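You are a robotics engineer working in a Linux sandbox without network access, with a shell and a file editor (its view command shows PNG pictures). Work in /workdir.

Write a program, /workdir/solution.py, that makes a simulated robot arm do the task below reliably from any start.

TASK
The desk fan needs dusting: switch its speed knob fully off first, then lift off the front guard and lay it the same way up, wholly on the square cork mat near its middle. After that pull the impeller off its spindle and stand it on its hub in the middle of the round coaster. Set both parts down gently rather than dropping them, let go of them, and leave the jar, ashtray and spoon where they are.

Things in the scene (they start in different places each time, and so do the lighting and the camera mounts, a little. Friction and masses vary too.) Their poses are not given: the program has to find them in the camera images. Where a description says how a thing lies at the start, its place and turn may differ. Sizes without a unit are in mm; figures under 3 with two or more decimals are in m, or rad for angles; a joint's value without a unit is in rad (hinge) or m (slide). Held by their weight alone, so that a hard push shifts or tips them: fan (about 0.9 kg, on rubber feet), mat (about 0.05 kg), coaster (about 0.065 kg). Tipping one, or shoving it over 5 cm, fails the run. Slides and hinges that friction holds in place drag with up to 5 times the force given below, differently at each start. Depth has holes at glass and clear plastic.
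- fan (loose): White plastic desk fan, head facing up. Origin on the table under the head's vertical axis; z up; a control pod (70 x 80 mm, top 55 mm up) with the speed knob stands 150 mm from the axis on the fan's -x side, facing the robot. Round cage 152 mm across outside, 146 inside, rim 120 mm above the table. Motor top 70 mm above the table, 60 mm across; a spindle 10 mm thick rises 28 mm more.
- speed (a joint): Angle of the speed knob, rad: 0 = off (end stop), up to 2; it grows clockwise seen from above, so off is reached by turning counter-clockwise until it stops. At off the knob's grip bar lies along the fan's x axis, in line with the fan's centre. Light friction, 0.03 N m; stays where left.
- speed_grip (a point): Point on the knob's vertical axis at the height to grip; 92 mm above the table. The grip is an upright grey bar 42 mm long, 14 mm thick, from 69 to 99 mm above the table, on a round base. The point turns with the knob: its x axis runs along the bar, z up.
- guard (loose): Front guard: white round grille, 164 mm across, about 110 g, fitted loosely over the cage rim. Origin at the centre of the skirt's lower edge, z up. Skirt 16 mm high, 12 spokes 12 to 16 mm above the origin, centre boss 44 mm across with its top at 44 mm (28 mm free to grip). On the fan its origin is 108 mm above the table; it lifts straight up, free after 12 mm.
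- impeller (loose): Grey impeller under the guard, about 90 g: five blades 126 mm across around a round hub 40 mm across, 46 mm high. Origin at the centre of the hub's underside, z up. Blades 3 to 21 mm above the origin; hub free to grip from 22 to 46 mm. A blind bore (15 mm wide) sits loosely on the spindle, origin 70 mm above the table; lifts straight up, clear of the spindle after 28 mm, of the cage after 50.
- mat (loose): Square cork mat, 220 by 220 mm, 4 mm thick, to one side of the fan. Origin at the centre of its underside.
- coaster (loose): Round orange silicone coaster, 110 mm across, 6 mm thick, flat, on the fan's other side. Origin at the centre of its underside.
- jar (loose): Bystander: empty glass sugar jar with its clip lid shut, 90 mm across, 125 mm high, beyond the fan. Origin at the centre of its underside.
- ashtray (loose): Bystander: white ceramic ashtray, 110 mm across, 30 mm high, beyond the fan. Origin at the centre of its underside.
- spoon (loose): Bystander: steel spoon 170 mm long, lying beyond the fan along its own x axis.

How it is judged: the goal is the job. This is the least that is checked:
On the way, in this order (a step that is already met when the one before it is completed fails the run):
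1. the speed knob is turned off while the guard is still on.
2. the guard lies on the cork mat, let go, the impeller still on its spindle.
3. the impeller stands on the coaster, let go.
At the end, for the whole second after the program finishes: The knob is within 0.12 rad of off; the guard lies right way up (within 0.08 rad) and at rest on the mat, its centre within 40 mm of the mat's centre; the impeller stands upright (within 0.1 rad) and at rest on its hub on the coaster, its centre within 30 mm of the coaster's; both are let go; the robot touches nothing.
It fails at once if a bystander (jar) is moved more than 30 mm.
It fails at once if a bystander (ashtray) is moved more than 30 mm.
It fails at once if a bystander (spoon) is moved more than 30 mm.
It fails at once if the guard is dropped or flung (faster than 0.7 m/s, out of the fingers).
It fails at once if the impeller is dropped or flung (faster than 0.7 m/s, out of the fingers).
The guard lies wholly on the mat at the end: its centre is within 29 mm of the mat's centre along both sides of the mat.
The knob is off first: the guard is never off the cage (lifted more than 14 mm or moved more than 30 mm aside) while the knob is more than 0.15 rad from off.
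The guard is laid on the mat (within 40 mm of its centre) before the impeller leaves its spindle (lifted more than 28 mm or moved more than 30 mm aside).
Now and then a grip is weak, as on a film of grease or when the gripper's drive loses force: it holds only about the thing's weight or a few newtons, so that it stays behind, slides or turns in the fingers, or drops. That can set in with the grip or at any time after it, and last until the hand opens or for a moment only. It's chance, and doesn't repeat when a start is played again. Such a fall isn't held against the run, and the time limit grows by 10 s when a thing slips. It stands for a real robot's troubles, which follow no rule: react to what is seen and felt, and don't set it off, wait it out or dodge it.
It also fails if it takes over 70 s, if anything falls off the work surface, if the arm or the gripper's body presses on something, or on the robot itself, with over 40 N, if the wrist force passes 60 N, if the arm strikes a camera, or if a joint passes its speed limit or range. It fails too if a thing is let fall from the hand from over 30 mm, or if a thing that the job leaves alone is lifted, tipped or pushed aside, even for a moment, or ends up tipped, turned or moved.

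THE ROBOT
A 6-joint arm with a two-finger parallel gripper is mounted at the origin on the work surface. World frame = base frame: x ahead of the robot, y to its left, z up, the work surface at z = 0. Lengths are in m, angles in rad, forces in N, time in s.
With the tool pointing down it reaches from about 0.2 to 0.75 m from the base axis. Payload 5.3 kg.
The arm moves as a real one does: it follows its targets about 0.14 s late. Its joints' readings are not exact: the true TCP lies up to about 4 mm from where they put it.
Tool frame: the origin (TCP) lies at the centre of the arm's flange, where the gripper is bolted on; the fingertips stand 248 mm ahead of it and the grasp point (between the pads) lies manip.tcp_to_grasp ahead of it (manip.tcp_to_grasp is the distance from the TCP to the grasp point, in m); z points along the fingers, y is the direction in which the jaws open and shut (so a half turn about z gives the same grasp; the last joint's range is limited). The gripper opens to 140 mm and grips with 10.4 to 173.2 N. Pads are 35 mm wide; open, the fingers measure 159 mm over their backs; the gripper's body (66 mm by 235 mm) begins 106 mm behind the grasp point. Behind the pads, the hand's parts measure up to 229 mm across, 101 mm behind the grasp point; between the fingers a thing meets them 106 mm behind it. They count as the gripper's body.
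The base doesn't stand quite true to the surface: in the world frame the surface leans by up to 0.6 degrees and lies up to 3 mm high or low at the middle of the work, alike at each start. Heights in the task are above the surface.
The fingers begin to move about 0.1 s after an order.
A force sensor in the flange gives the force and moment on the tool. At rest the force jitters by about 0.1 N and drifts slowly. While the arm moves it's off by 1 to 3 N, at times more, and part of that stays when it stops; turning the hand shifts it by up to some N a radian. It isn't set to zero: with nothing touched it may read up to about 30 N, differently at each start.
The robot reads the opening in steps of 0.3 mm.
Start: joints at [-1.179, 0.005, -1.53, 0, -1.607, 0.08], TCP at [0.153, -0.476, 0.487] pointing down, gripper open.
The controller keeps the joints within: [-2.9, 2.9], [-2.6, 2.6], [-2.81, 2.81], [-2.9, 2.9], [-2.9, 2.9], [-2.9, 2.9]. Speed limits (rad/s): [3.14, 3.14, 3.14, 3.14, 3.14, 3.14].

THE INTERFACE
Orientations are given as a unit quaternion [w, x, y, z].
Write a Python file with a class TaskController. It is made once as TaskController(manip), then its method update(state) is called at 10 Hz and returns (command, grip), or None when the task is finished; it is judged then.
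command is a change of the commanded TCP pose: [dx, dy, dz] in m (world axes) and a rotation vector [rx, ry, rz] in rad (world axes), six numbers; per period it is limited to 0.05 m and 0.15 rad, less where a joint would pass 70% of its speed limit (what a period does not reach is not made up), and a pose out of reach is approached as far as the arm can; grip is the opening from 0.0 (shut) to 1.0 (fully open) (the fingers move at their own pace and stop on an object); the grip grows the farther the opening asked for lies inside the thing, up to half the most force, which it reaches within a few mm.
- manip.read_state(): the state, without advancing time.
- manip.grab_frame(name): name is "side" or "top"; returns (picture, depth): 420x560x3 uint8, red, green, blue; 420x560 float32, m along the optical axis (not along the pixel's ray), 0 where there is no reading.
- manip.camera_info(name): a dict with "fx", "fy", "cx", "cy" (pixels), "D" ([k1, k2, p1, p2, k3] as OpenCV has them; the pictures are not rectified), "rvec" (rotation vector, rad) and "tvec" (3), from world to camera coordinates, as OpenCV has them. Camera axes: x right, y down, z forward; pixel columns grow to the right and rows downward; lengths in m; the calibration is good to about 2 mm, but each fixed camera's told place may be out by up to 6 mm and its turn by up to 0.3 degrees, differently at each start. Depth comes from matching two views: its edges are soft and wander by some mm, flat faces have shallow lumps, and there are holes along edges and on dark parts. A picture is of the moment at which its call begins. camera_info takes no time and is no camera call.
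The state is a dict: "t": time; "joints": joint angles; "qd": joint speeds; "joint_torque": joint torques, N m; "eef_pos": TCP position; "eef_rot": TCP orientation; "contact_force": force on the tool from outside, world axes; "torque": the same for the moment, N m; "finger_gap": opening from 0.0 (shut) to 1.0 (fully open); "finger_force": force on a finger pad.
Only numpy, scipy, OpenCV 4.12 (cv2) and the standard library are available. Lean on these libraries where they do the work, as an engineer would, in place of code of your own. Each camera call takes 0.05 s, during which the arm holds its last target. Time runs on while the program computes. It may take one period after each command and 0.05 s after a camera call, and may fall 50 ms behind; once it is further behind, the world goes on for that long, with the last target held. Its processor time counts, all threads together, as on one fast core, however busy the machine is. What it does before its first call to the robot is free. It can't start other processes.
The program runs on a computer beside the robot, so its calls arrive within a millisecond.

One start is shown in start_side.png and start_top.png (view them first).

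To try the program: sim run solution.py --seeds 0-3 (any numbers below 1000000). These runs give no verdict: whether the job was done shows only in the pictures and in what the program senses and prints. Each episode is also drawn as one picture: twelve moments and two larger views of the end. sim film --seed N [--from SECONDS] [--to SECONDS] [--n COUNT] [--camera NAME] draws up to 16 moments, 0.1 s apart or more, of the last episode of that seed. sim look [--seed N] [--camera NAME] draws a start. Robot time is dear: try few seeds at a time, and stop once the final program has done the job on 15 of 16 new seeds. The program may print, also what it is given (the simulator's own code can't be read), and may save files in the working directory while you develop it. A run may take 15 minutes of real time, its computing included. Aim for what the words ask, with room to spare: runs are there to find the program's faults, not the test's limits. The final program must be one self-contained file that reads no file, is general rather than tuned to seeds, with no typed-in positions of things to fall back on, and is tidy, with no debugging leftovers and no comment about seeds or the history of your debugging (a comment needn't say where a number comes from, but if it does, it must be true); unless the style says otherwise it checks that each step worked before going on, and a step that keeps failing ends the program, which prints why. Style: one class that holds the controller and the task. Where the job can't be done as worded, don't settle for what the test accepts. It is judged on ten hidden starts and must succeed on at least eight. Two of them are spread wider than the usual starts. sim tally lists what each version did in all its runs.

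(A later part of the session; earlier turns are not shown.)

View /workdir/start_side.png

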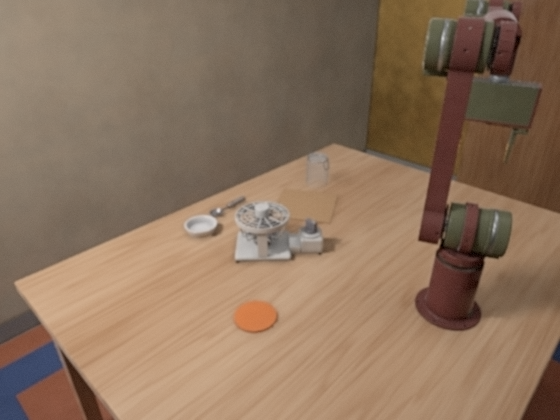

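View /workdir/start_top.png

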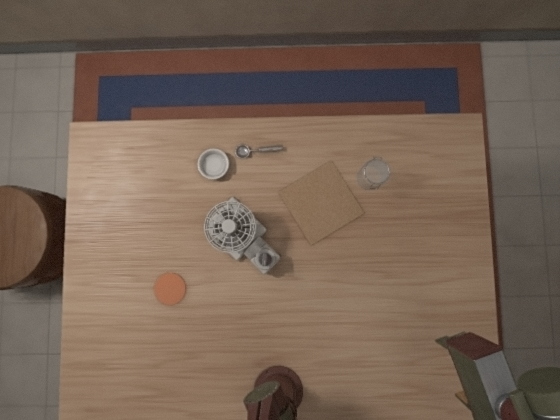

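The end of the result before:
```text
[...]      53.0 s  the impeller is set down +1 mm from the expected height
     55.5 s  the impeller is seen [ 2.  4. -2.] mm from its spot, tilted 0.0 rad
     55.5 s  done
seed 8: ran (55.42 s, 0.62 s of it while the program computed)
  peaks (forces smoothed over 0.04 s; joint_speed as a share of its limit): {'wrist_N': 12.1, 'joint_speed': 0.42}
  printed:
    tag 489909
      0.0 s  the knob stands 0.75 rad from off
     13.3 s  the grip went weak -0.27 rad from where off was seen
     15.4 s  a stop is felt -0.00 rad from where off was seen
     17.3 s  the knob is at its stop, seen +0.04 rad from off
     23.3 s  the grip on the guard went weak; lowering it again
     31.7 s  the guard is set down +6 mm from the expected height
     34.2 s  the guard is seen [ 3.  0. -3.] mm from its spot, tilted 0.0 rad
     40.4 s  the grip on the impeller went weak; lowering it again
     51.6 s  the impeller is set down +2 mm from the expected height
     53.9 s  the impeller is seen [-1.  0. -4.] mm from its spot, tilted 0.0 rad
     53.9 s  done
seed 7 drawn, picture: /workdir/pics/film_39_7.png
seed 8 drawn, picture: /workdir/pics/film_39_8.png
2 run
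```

```bash
cd /workdir; awk '($1>25.5&&$1<32.2)' data/log_489909.txt | sed 's/transfer>//' | awk 'NR%2||$1>31'
```

```text
25.6 tip 599.0 106.7 133.6 err -0.3 -0.0 -0.6 yaw 0.177 F -0.2 0.0 -0.3 Tz 0.05 gap 67.8/54.0 ff 0.0 pick>pick>centre_fingers>settle>hold
25.8 tip 598.9 106.7 133.5 err -0.3 -0.0 -0.5 yaw 0.177 F 0.0 0.0 0.0 Tz 0.05 gap 54.2/52.5 ff 0.0 pick>pick>centre_fingers>hold
26.0 tip 598.9 106.7 133.5 err -0.2 -0.0 -0.5 yaw 0.177 F -0.4 -0.1 -0.3 Tz 0.05 gap 52.8/49.5 ff 0.0 pick>pick>centre_fingers>hold
26.2 tip 598.9 106.7 133.5 err -0.2 0.0 -0.5 yaw 0.177 F -0.2 -0.2 0.0 Tz 0.05 gap 49.8/46.5 ff 0.0 pick>pick>centre_fingers>hold
26.4 tip 598.9 106.7 133.5 err -0.2 0.0 -0.5 yaw 0.177 F -0.2 -0.1 -0.1 Tz 0.05 gap 46.9/43.5 ff 0.0 pick>pick>centre_fingers>hold
26.6 tip 598.9 106.6 133.5 err -0.2 0.0 -0.5 yaw 0.177 F -0.1 0.3 -0.0 Tz 0.06 gap 43.9/42.0 ff 4.7 pick>pick>squeeze>hold
26.8 tip 598.9 106.6 133.5 err -0.2 0.0 0.8 yaw 0.177 F 0.0 0.0 0.0 Tz 0.04 gap 43.2/42.0 ff 47.7 pick>pick>lift>move
27.0 tip 598.9 106.6 133.5 err -0.2 0.0 3.5 yaw 0.177 F 0.2 0.1 -0.2 Tz 0.05 gap 43.2/42.0 ff 47.7 pick>pick>lift>move
27.2 tip 598.8 106.6 133.5 err -0.1 0.0 9.2 yaw 0.177 F 0.6 -0.1 1.6 Tz 0.05 gap 43.2/42.0 ff 47.7 pick>pick>lift>move
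27.4 tip 598.1 106.5 139.0 err 0.6 0.2 17.0 yaw 0.176 F 0.4 -0.3 1.3 Tz 0.05 gap 43.2/42.0 ff 47.7 pick>pick>lift>move
27.6 tip 598.3 106.5 150.3 err 0.4 0.2 19.0 yaw 0.176 F 0.2 -0.2 1.6 Tz 0.05 gap 43.2/42.0 ff 47.7 pick>pick>lift>move
27.8 tip 598.9 106.7 165.9 err -0.2 0.0 9.1 yaw 0.176 F 0.8 -0.3 0.9 Tz 0.05 gap 43.2/42.0 ff 47.7 pick>pick>lift>move
28.0 tip 598.9 106.7 174.2 err -6.1 15.7 0.8 yaw 0.176 F 0.1 -0.5 0.6 Tz 0.06 gap 43.2/42.0 ff 47.7 place>move
28.2 tip 596.6 118.5 178.0 err -17.4 40.4 -3.0 yaw 0.173 F 1.0 1.5 -0.7 Tz 0.05 gap 43.5/42.0 ff 8.9 place>move
28.4 tip 583.0 152.9 178.0 err -23.3 58.2 -3.0 yaw 0.175 F 0.7 0.8 1.8 Tz 0.05 gap 42.9/42.0 ff 39.9 place>move
28.6 tip 564.0 202.7 178.0 err -23.7 60.6 -3.0 yaw 0.176 F 1.1 0.7 1.1 Tz 0.05 gap 42.9/42.0 ff 40.7 place>move
28.8 tip 542.7 254.1 178.0 err -20.0 56.2 -3.0 yaw 0.177 F -1.1 -0.2 1.8 Tz 0.05 gap 42.9/42.0 ff 40.7 place>move
29.0 tip 525.3 302.0 179.9 err -12.3 34.5 -4.9 yaw 0.177 F 0.7 -0.7 0.7 Tz 0.04 gap 42.9/42.0 ff 40.7 place>move
29.2 tip 514.4 331.6 179.1 err -3.4 10.0 -8.2 yaw 0.177 F -0.9 -1.9 0.8 Tz 0.04 gap 42.9/42.0 ff 40.7 place>move
29.4 tip 510.4 340.2 174.6 err 0.7 1.5 -24.4 yaw 0.177 F -0.5 -0.2 1.0 Tz 0.05 gap 42.9/42.0 ff 40.7 place>move
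29.6 tip 512.1 341.9 156.4 err -1.1 -0.3 -43.4 yaw 0.176 F -0.1 0.0 -0.2 Tz 0.05 gap 42.9/42.0 ff 40.7 place>move
29.8 tip 511.7 341.6 120.4 err -0.6 0.0 -44.6 yaw 0.176 F -0.2 0.3 0.3 Tz 0.04 gap 42.9/42.0 ff 40.7 place>move
30.0 tip 511.3 341.3 82.8 err -0.2 0.3 -27.6 yaw 0.176 F -0.1 0.8 0.6 Tz 0.05 gap 42.9/42.0 ff 40.7 place>move
30.2 tip 511.3 341.3 59.2 err -0.2 0.3 -8.2 yaw 0.176 F -0.0 -0.1 1.7 Tz 0.05 gap 42.9/42.0 ff 40.7 place>settle>hold
30.4 tip 511.4 341.4 52.1 err -0.4 0.2 -1.1 yaw 0.176 F 0.0 -0.1 0.9 Tz 0.06 gap 42.9/42.0 ff 40.7 place>settle>hold
30.6 tip 511.3 342.0 51.7 err -0.3 -0.3 -4.4 yaw 0.177 F 0.1 0.1 -0.6 Tz 0.06 gap 42.9/42.0 ff 40.7 place>move
30.8 tip 511.2 341.9 48.4 err -0.1 -0.3 -4.9 yaw 0.177 F -0.1 0.1 0.1 Tz 0.05 gap 42.9/42.0 ff 40.7 place>move
31.0 tip 511.1 341.8 44.5 err -0.0 -0.2 -4.7 yaw 0.177 F -0.5 0.5 0.1 Tz 0.05 gap 42.9/42.0 ff 40.7 place>move
31.1 tip 511.1 341.8 42.6 err -0.0 -0.2 -4.7 yaw 0.177 F -0.3 0.0 -0.6 Tz 0.05 gap 42.9/42.0 ff 40.7 place>move
31.2 tip 511.1 341.9 40.7 err -0.0 -0.2 -4.7 yaw 0.177 F -0.3 0.0 -0.3 Tz 0.05 gap 42.9/42.0 ff 40.7 place>move
31.3 tip 511.1 341.9 38.9 err -0.0 -0.2 -3.9 yaw 0.177 F -0.4 0.6 -0.2 Tz 0.05 gap 42.9/42.0 ff 40.7 place>move
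31.4 tip 511.1 341.8 37.1 err -0.0 -0.2 -3.1 yaw 0.177 F -0.1 0.7 0.1 Tz 0.05 gap 42.9/42.0 ff 40.7 place>move
31.5 tip 511.1 341.8 35.8 err -0.1 -0.2 -2.8 yaw 0.177 F 0.3 0.2 -0.7 Tz 0.05 gap 42.9/42.0 ff 40.7 place>move
31.6 tip 511.3 342.0 35.2 err 0.0 0.0 0.0 yaw 0.177 F -0.2 -0.2 -5.8 Tz 0.07 gap 42.9/42.0 ff 40.7 place>move
31.7 tip 511.4 342.1 35.0 err -0.0 -0.1 0.2 yaw 0.177 F -1.8 -0.9 -8.3 Tz 0.10 gap 42.9/68.0 ff 40.8 release>hold
31.8 tip 511.4 342.1 35.0 err -0.1 -0.1 0.2 yaw 0.177 F -1.5 -0.7 -8.6 Tz 0.09 gap 42.9/68.0 ff 40.8 release>hold
31.9 tip 511.3 342.0 34.8 err 0.0 -0.0 0.4 yaw 0.177 F 0.2 -0.1 -1.5 Tz 0.05 gap 60.5/68.0 ff 0.0 release>hold
32.0 tip 511.3 342.0 34.6 err 0.1 0.0 8.0 yaw 0.177 F -0.1 0.2 -1.1 Tz 0.05 gap 67.1/68.0 ff 0.0 step_back_and_look>move
32.1 tip 511.3 342.0 34.6 err 0.1 0.0 23.0 yaw 0.177 F 0.0 0.1 -0.9 Tz 0.05 gap 67.8/68.0 ff 0.0 step_back_and_look>move
```

```bash
cd /workdir; awk 'length>120' solution.py; sim run solution.py --seeds 200-207 | grep -v -e drawn -e 'stands' -e printed
```

```text
seed 200: ran (45.25 s, 0.65 s of it while the program computed)
  peaks (forces smoothed over 0.04 s; joint_speed as a share of its limit): {'wrist_N': 9.96, 'joint_speed': 0.42}
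     14.8 s  a stop is felt +0.02 rad from where off was seen
     16.9 s  the knob is at its stop, seen -0.03 rad from off
     27.8 s  the guard is set down -1 mm from the expected height
     30.4 s  the guard is seen [ 1. -2.  2.] mm from its spot, tilted 0.0 rad
     41.5 s  the impeller is set down +2 mm from the expected height
     43.8 s  the impeller is seen [ 2. -2. -3.] mm from its spot, tilted 0.0 rad
     43.8 s  done
seed 201: ran (44.22 s, 0.62 s of it while the program computed)
  peaks (forces smoothed over 0.04 s; joint_speed as a share of its limit): {'wrist_N': 12.04, 'joint_speed': 0.42}
     14.5 s  a stop is felt +0.02 rad from where off was seen
     16.4 s  the knob is at its stop, seen -0.04 rad from off
     26.9 s  the guard is set down +0 mm from the expected height
     29.2 s  the guard is seen [ 2. -1. -1.] mm from its spot, tilted 0.0 rad
     40.2 s  the impeller is set down +2 mm from the expected height
     42.7 s  the impeller is seen [ 1.  1. -1.] mm from its spot, tilted 0.0 rad
     42.7 s  done
seed 202: ran (45.74 s, 0.64 s of it while the program computed)
  peaks (forces smoothed over 0.04 s; joint_speed as a share of its limit): {'wrist_N': 12.68, 'joint_speed': 0.42}
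     14.8 s  a stop is felt -0.00 rad from where off was seen
     16.8 s  the knob is at its stop, seen +0.03 rad from off
     27.9 s  the guard is set down +1 mm from the expected height
     30.7 s  the guard is seen [ 1.  4. -1.] mm from its spot, tilted 0.0 rad
     41.9 s  the impeller is set down -0 mm from the expected height
     44.2 s  the impeller is seen [ 3.  3. -1.] mm from its spot, tilted 0.0 rad
     44.2 s  done
seed 203: ran (45.43 s, 0.62 s of it while the program computed)
  peaks (forces smoothed over 0.04 s; joint_speed as a share of its limit): {'wrist_N': 9.89, 'joint_speed': 0.42}
     14.3 s  a stop is felt -0.00 rad from where off was seen
     16.4 s  the knob is at its stop, seen -0.04 rad from off
     27.4 s  the guard is set down -1 mm from the expected height
     30.1 s  the guard is seen [-0. -2. -2.] mm from its spot, tilted 0.0 rad
     41.2 s  the impeller is set down +1 mm from the expected height
     43.9 s  the impeller is seen [ 3.  5. -3.] mm from its spot, tilted 0.0 rad
     43.9 s  done
seed 204: ran (45.28 s, 0.58 s of it while the program computed)
  peaks (forces smoothed over 0.04 s; joint_speed as a share of its limit): {'wrist_N': 11.93, 'joint_speed': 0.42}
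     14.5 s  a stop is felt +0.01 rad from where off was seen
     16.6 s  the knob is at its stop, seen +0.06 rad from off
     27.4 s  the guard is set down -1 mm from the expected height
     30.1 s  the guard is seen [ 2.  1. -3.] mm from its spot, tilted 0.0 rad
     41.3 s  the impeller is set down +2 mm from the expected height
     43.8 s  the impeller is seen [ 2.  5. -0.] mm from its spot, tilted 0.0 rad
     43.8 s  done
seed 205: ran (45.69 s, 0.59 s of it while the program computed)
  peaks (forces smoothed over 0.04 s; joint_speed as a share of its limit): {'wrist_N': 12.79, 'joint_speed': 0.42}
     15.0 s  a stop is felt +0.01 rad from where off was seen
     17.0 s  the knob is at its stop, seen +0.00 rad from off
     28.1 s  the guard is set down -1 mm from the expected height
     31.0 s  the guard is seen [ 1. -0. -1.] mm from its spot, tilted 0.0 rad
     42.0 s  the impeller is set down +2 mm from the expected height
     44.2 s  the impeller is seen [ 2.  1. -0.] mm from its spot, tilted 0.0 rad
     44.2 s  done
seed 206: ran (43.45 s, 0.55 s of it while the program computed)
  peaks (forces smoothed over 0.04 s; joint_speed as a share of its limit): {'wrist_N': 12.27, 'joint_speed': 0.42}
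     13.8 s  a stop is felt -0.00 rad from where off was seen
     15.6 s  the knob is at its stop, seen -0.05 rad from off
     26.1 s  the guard is set down +1 mm from the expected height
     28.8 s  the guard is seen [1. 5. 0.] mm from its spot, tilted 0.0 rad
     39.8 s  the impeller is set down -1 mm from the expected height
     42.0 s  the impeller is seen [1. 2. 0.] mm from its spot, tilted 0.0 rad
     42.0 s  done
seed 207: ran (45.07 s, 0.57 s of it while the program computed)
  peaks (forces smoothed over 0.04 s; joint_speed as a share of its limit): {'wrist_N': 12.52, 'joint_speed': 0.42}
     14.3 s  a stop is felt +0.01 rad from where off was seen
     16.3 s  the knob is at its stop, seen -0.14 rad from off
     26.9 s  the guard is set down +2 mm from the expected height
     29.5 s  the guard is seen [ 1.  0. -0.] mm from its spot, tilted 0.0 rad
     40.9 s  the impeller is set down -1 mm from the expected height
     43.6 s  the impeller is seen [-2.  0. -2.] mm from its spot, tilted 0.0 rad
     43.6 s  done
8 run
```

```bash
cd /workdir; sim run solution.py --seeds 208-215 | grep -v -e drawn -e 'stands' -e printed; python3 - <<'E'
import cv2,glob,numpy as np
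o=[]
for s in range(200,216):
    im=cv2.imread(sorted(glob.glob(f'pics/film_*_{s}.png'))[-1])[675:,:600][125:335,130:470]
    im=cv2.resize(im,None,fx=1.4,fy=1.4,interpolation=cv2.INTER_CUBIC); cv2.putText(im,str(s),(4,20),0,.6,(0,255,255),2); o.append(im)
cv2.imwrite('a.png',np.vstack([np.hstack(o[i:i+4]) for i in range(0,16,4)]))
E
```

View /workdir/a.png

```text
seed 208: ran (46.28 s, 0.68 s of it while the program computed)
  peaks (forces smoothed over 0.04 s; joint_speed as a share of its limit): {'wrist_N': 9.93, 'joint_speed': 0.42}
     15.6 s  a stop is felt +0.01 rad from where off was seen
     17.7 s  the knob is at its stop, seen -0.03 rad from off
     28.4 s  the guard is set down +2 mm from the expected height
     31.1 s  the guard is seen [-1.  3.  1.] mm from its spot, tilted 0.0 rad
     42.3 s  the impeller is set down -0 mm from the expected height
     44.8 s  the impeller is seen [ 3.  3. -0.] mm from its spot, tilted 0.0 rad
     44.8 s  done
seed 209: ran (45.45 s, 0.65 s of it while the program computed)
  peaks (forces smoothed over 0.04 s; joint_speed as a share of its limit): {'wrist_N': 13.23, 'joint_speed': 0.42}
     14.8 s  a stop is felt +0.02 rad from where off was seen
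     16.9 s  the knob is at its stop, seen +0.02 rad from off
     27.6 s  the guard is set down -1 mm from the expected height
     30.2 s  the guard is seen [ 2. -2. -1.] mm from its spot, tilted 0.0 rad
     41.4 s  the impeller is set down +2 mm from the expected height
     44.0 s  the impeller is seen [ 0. -2.  0.] mm from its spot, tilted 0.0 rad
     44.0 s  done
seed 210: ran (44.34 s, 0.64 s of it while the program computed)
  peaks (forces smoothed over 0.04 s; joint_speed as a share of its limit): {'wrist_N': 12.45, 'joint_speed': 0.42}
     13.7 s  a stop is felt -0.00 rad from where off was seen
     15.6 s  the knob is at its stop, seen +0.01 rad from off
     26.5 s  the guard is set down -1 mm from the expected height
     29.2 s  the guard is seen [-1. -3.  2.] mm from its spot, tilted 0.0 rad
     40.3 s  the impeller is set down +2 mm from the expected height
     42.8 s  the impeller is seen [ 1. -1. -1.] mm from its spot, tilted 0.0 rad
     42.8 s  done
seed 211: ran (44.08 s, 0.68 s of it while the program computed)
  peaks (forces smoothed over 0.04 s; joint_speed as a share of its limit): {'wrist_N': 7.11, 'joint_speed': 0.42}
     14.9 s  a stop is felt -0.00 rad from where off was seen
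     16.8 s  the knob is at its stop, seen -0.06 rad from off
     27.1 s  the guard is set down +1 mm from the expected height
     29.5 s  the guard is seen [-0. -2.  0.] mm from its spot, tilted 0.0 rad
     40.0 s  the impeller is set down +6 mm from the expected height
     42.6 s  the impeller is seen [-1.  2.  1.] mm from its spot, tilted 0.0 rad
     42.6 s  done
seed 212: ran (45.57 s, 0.57 s of it while the program computed)
  peaks (forces smoothed over 0.04 s; joint_speed as a share of its limit): {'wrist_N': 12.59, 'joint_speed': 0.42}
     14.7 s  a stop is felt -0.00 rad from where off was seen
     16.8 s  the knob is at its stop, seen +0.02 rad from off
     27.4 s  the guard is set down +1 mm from the expected height
     30.1 s  the guard is seen [0. 1. 0.] mm from its spot, tilted 0.0 rad
     41.6 s  the impeller is set down -0 mm from the expected height
     44.1 s  the impeller is seen [ 3.  2. -1.] mm from its spot, tilted 0.0 rad
     44.1 s  done
seed 213: ran (44.13 s, 0.63 s of it while the program computed)
  peaks (forces smoothed over 0.04 s; joint_speed as a share of its limit): {'wrist_N': 10.47, 'joint_speed': 0.42}
     14.3 s  a stop is felt -0.00 rad from where off was seen
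     16.1 s  the knob is at its stop, seen -0.00 rad from off
     26.6 s  the guard is set down +2 mm from the expected height
     29.2 s  the guard is seen [ 4.  3. -3.] mm from its spot, tilted 0.0 rad
     40.3 s  the impeller is set down -1 mm from the expected height
     42.6 s  the impeller is seen [ 2. -2.  1.] mm from its spot, tilted 0.0 rad
     42.6 s  done
seed 214: ran (44.41 s, 0.61 s of it while the program computed)
  peaks (forces smoothed over 0.04 s; joint_speed as a share of its limit): {'wrist_N': 12.52, 'joint_speed': 0.46}
     14.7 s  a stop is felt +0.02 rad from where off was seen
     16.5 s  the knob is at its stop, seen +0.03 rad from off
     26.9 s  the guard is set down +1 mm from the expected height
     29.5 s  the guard is seen [-0.  4. -1.] mm from its spot, tilted 0.0 rad
     40.5 s  the impeller is set down -1 mm from the expected height
     42.9 s  the impeller is seen [-4.  0.  2.] mm from its spot, tilted 0.0 rad
     42.9 s  done
seed 215: ran (45.9 s, 0.6 s of it while the program computed)
  peaks (forces smoothed over 0.04 s; joint_speed as a share of its limit): {'wrist_N': 13.36, 'joint_speed': 0.42}
     14.8 s  a stop is felt -0.00 rad from where off was seen
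     16.8 s  the knob is at its stop, seen -0.00 rad from off
     27.4 s  the guard is set down +2 mm from the expected height
     30.1 s  the guard is seen [0. 1. 2.] mm from its spot, tilted 0.0 rad
     41.9 s  the impeller is set down -1 mm from the expected height
     44.4 s  the impeller is seen [2. 4. 1.] mm from its spot, tilted 0.0 rad
     44.4 s  done
8 run
```

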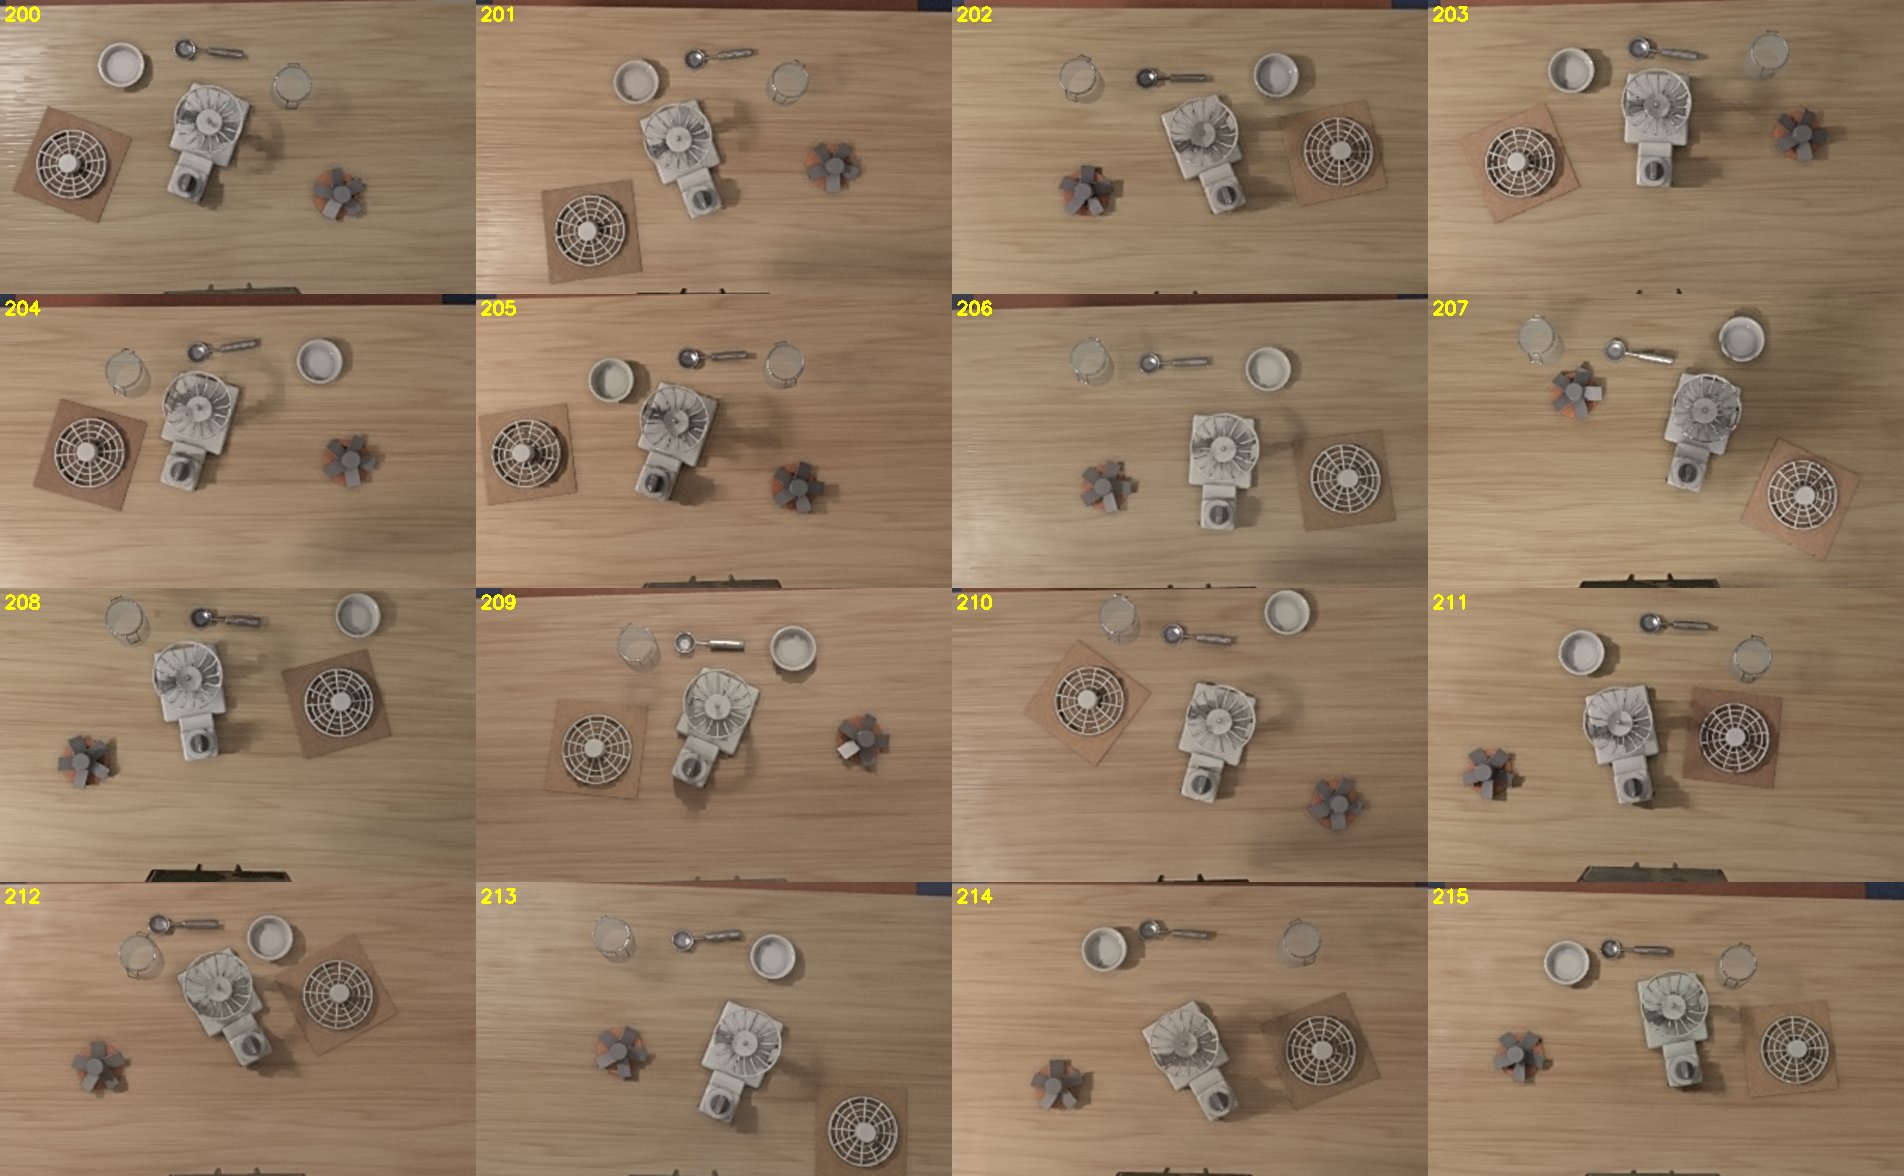

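```bash
cd /workdir; sim tally | tail -30; grep -n -i -e dbg -e seed -e 'open(' -e '^class' solution.py; wc -l solution.py; sed -n 66,215p solution.py
```

```text
version 1, probe.py: 6 runs, on seeds 0-5; peak wrist force 0 N, highest fall 0 mm, largest shift of a thing to be left alone 0 mm
version 2, probe.py: 10 runs, on seeds 6-15; peak wrist force 0 N, highest fall 0 mm, largest shift of a thing to be left alone 0 mm
version 3, exp.py: 1 runs, on seeds 1; peak wrist force 62 N, highest fall 0 mm, largest shift of a thing to be left alone 0 mm
version 4, dev.py: 5 runs, on seeds 1-5; peak wrist force 15 N, highest fall 0 mm, largest shift of a thing to be left alone 0 mm
version 5, drop.py: 4 runs, on seeds 2-5; peak wrist force 32 N, highest fall 111 mm, largest shift of a thing to be left alone 0 mm
version 6, drop.py: 4 runs, on seeds 2-5; peak wrist force 17 N, highest fall 68 mm, largest shift of a thing to be left alone 0 mm
version 7, solution.py: 4 runs, on seeds 100-103; peak wrist force 13 N, highest fall 0 mm, largest shift of a thing to be left alone 0 mm
version 8, dev.py: 1 runs, on seeds 102; peak wrist force 6 N, highest fall 0 mm, largest shift of a thing to be left alone 0 mm
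version 9, weak.py: 2 runs, on seeds 6-7; peak wrist force 16 N, highest fall 0 mm, largest shift of a thing to be left alone 0 mm
version 10, weak.py: 2 runs, on seeds 7-8; peak wrist force 12 N, highest fall 0 mm, largest shift of a thing to be left alone 0 mm
version 11, solution.py as it stands: 16 runs, on seeds 200-215; peak wrist force 13 N, highest fall 0 mm, largest shift of a thing to be left alone 0 mm
10:class TaskController:
556 solution.py
    def report(self, text):
        print(f"{self.state['t']:5.1f} s  {text}")

    # ---------------------------------------------------------------- task

    def task(self):
        self.aim, self.aim_rot = self.tip, self.rot
        self.attitude = self.yaw * self.UP
        self.tare()
        self.set_up_camera()
        self.look()
        self.fan = self.find_fan()
        coaster = self.find_coaster()
        mat = self.find_mat(coaster)
        yield from self.switch_off()
        yield from self.transfer(self.GUARD, np.r_[mat, self.MAT_TOP])
        yield from self.transfer(self.IMPELLER, np.r_[coaster, self.COASTER_TOP])
        self.report("done")

    def switch_off(self):
        """Turn the knob to its end stop; both the hand and the camera have to find it there."""
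        knob, off, bar = self.find_knob()
        for _ in range(self.TRIES):
            self.report(f"the knob stands {off - bar:.2f} rad from off")
            # Half a turn gives the same grasp and keeps the last joint within its range.
            half_turn = np.pi if np.arctan2(knob[1], knob[0]) - bar > 2.5 else 0.0
            centred = yield from self.centre_on_bar(np.r_[knob, self.BAR_TOP] + self.offset, bar + half_turn)
            at_stop = centred and (yield from self.turn_off(off + half_turn))
            felt = self.tip[:2]
            yield from self.release(self.BAR_WIDTH)
            yield from self.step_back_and_look()
            self.fan = self.find_fan()
            knob, off, bar = self.find_knob()
            if centred:
                self.offset = np.r_[felt - knob, 0.0]
            if at_stop and abs(off - bar) < 0.25:
                self.report(f"the knob is at its stop, seen {off - bar:+.2f} rad from off")
                return
        raise RuntimeError("the knob could not be turned off")

    def centre_on_bar(self, top, yaw):
        """Centre the hand on the knob's bar by touch, lengthwise and then across."""
        self.opening = self.BAR_LENGTH + 0.032
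        if not (yield from self.reach_around(top, (yaw + np.pi / 2) * self.UP, 0.017)):
            return False
        yield from self.centre_fingers(self.BAR_LENGTH, 0.030)
        self.opening = self.BAR_LENGTH + 0.028
        yield from self.move(self.aim, yaw * self.UP, ramp=3)
        yield from self.centre_fingers(self.BAR_WIDTH, 0.030)
        return True

    def turn_off(self, off):
        """Grip the bar and turn it to its stop, gripping afresh if the turn ends short of that."""
        for _ in range(self.TRIES):
            if (yield from self.squeeze(self.BAR_WIDTH)) and (yield from self.turn_to_stop(off)):
                return True
            if self.attitude[2] > off + 0.05:
                break
            yield from self.release(self.BAR_WIDTH)
        return False

    def turn_to_stop(self, off):
        """Turn counter-clockwise; True if the stop is felt near `off` with the bar flat between the pads."""
        torques = deque([self.state["torque"][2]], maxlen=4)

        def rise():
            """The torque reading drifts as the hand turns, so only a quick rise counts."""
            torques.append(self.state["torque"][2])
            return torques[0] - torques[-1]

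        stopped = False
        if self.attitude[2] < off - 0.08:
            stopped = yield from self.move(self.aim, (off - 0.08) * self.UP, turn_rate=0.7, ramp=4,
                                           until=lambda: rise() > 0.45 or self.weak())
        if not stopped:
            stopped = yield from self.move(self.aim, (off + 0.12) * self.UP, turn_rate=0.12, ramp=1,
                                           until=lambda: rise() > 0.22 or self.weak())
        held = not self.weak() and abs(self.gap - self.BAR_WIDTH) < 0.0015
        past = self.wrap(self.yaw - off, 2 * np.pi)
        yield self.command(self.aim, (off + past) * self.UP)
        outcome = "the grip went weak" if not held else "a stop is felt" if stopped else "no stop is felt"
        self.report(f"{outcome} {past:+.2f} rad from where off was seen")
        return stopped and held and abs(past) < 0.1

    def transfer(self, part, spot):
        """Bring a part to its spot, from the fan or from wherever it has slipped to."""
        backdrop = self.heights_without(part)
        cap, axis = self.find_part(part, backdrop)
        for _ in range(self.TRIES):
            if (yield from self.pick(part, cap + self.offset, axis)):
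                yield from self.place(part, spot + self.offset)
            yield from self.release(part["width"])
            yield from self.step_back_and_look()
            cap, axis = self.find_part(part, backdrop)
            miss = cap - part["height"] * axis - spot
            self.report(f"the {part['name']} is seen {np.round(1000 * miss)} mm from its spot, "
                        f"tilted {np.arccos(axis[2]):.1f} rad")
            if np.hypot(*miss[:2]) < 0.015 and abs(miss[2]) < 0.010 and axis[2] > 0.99:
                return
        raise RuntimeError(f"the {part['name']} could not be set down on its spot")

    def pick(self, part, cap, axis):
        """Grip a part along its axis and lift it clear of everything; True if it came along."""
        lean = np.hypot(*axis[:2])
        attitude = np.arctan2(cap[1], cap[0]) * self.UP
        if lean > 0:                        # tilt the hand about the jaws' line, which stays level
            attitude[:2] = np.array([-axis[1], axis[0]]) / lean * np.arccos(axis[2])
            attitude[2] += self.wrap(np.arctan2(axis[1], axis[0]) - attitude[2], np.pi)
        self.opening = part["width"] + 0.026
        if not (yield from self.reach_around(cap, attitude, part["bite"])):
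            return False
        start = self.aim
        height = max(self.CARRY_HEIGHT + part["height"] - part["bite"] + lean * part["body_r"][1], start[2] + 0.02)
        for _ in range(self.TRIES):
            yield from self.centre_fingers(part["width"], 0.020 if lean > 0 else 0.010)
            if (yield from self.squeeze(part["width"])):
                if (yield from self.lift(part, height)):
                    return True
                if self.lost(part) or np.linalg.norm(self.aim - start) > 0.008:
                    return False            # it is no longer where it was picked up
            yield from self.release(part["width"])
        return False

    def lift(self, part, height):
        """Lift straight up; True if that went well. A part that is caught or weakly held is lowered again."""
        start = self.aim
        self.tare()
        yield from self.move(start + 0.004 * self.UP, speed=0.014, ramp=1)
        if not (yield from self.move(np.r_[start[:2], height], speed=0.10,
                                     until=lambda: self.weak() or self.force() > 7)):
            return True
        if self.lost(part):
            self.report(f"the {part['name']} slipped")
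            return False
        if self.weak():
            self.report(f"the grip on the {part['name']} went weak; lowering it again")
        else:
            self.report(f"the {part['name']} is caught on something; lowering it again")
            yield self.command(self.tip, self.attitude)
        yield from self.move(start, speed=self.FEELING_SPEED, ramp=1,
                             until=lambda: self.lost(part) or self.push()[2] > 4)
        return False

    def place(self, part, spot):
        """Carry the part over its spot and lower it until it is felt to rest there."""
        goal = spot + (part["height"] - part["bite"]) * self.UP
        level = self.attitude * self.UP
        for waypoint, speed in ((np.r_[goal[:2], self.aim[2]], 0.30), (goal + 0.022 * self.UP, 0.22)):
            if (yield from self.move(waypoint, level, speed=speed, turn_rate=0.9, until=lambda: self.lost(part))):
                self.report(f"the {part['name']} slipped")
```

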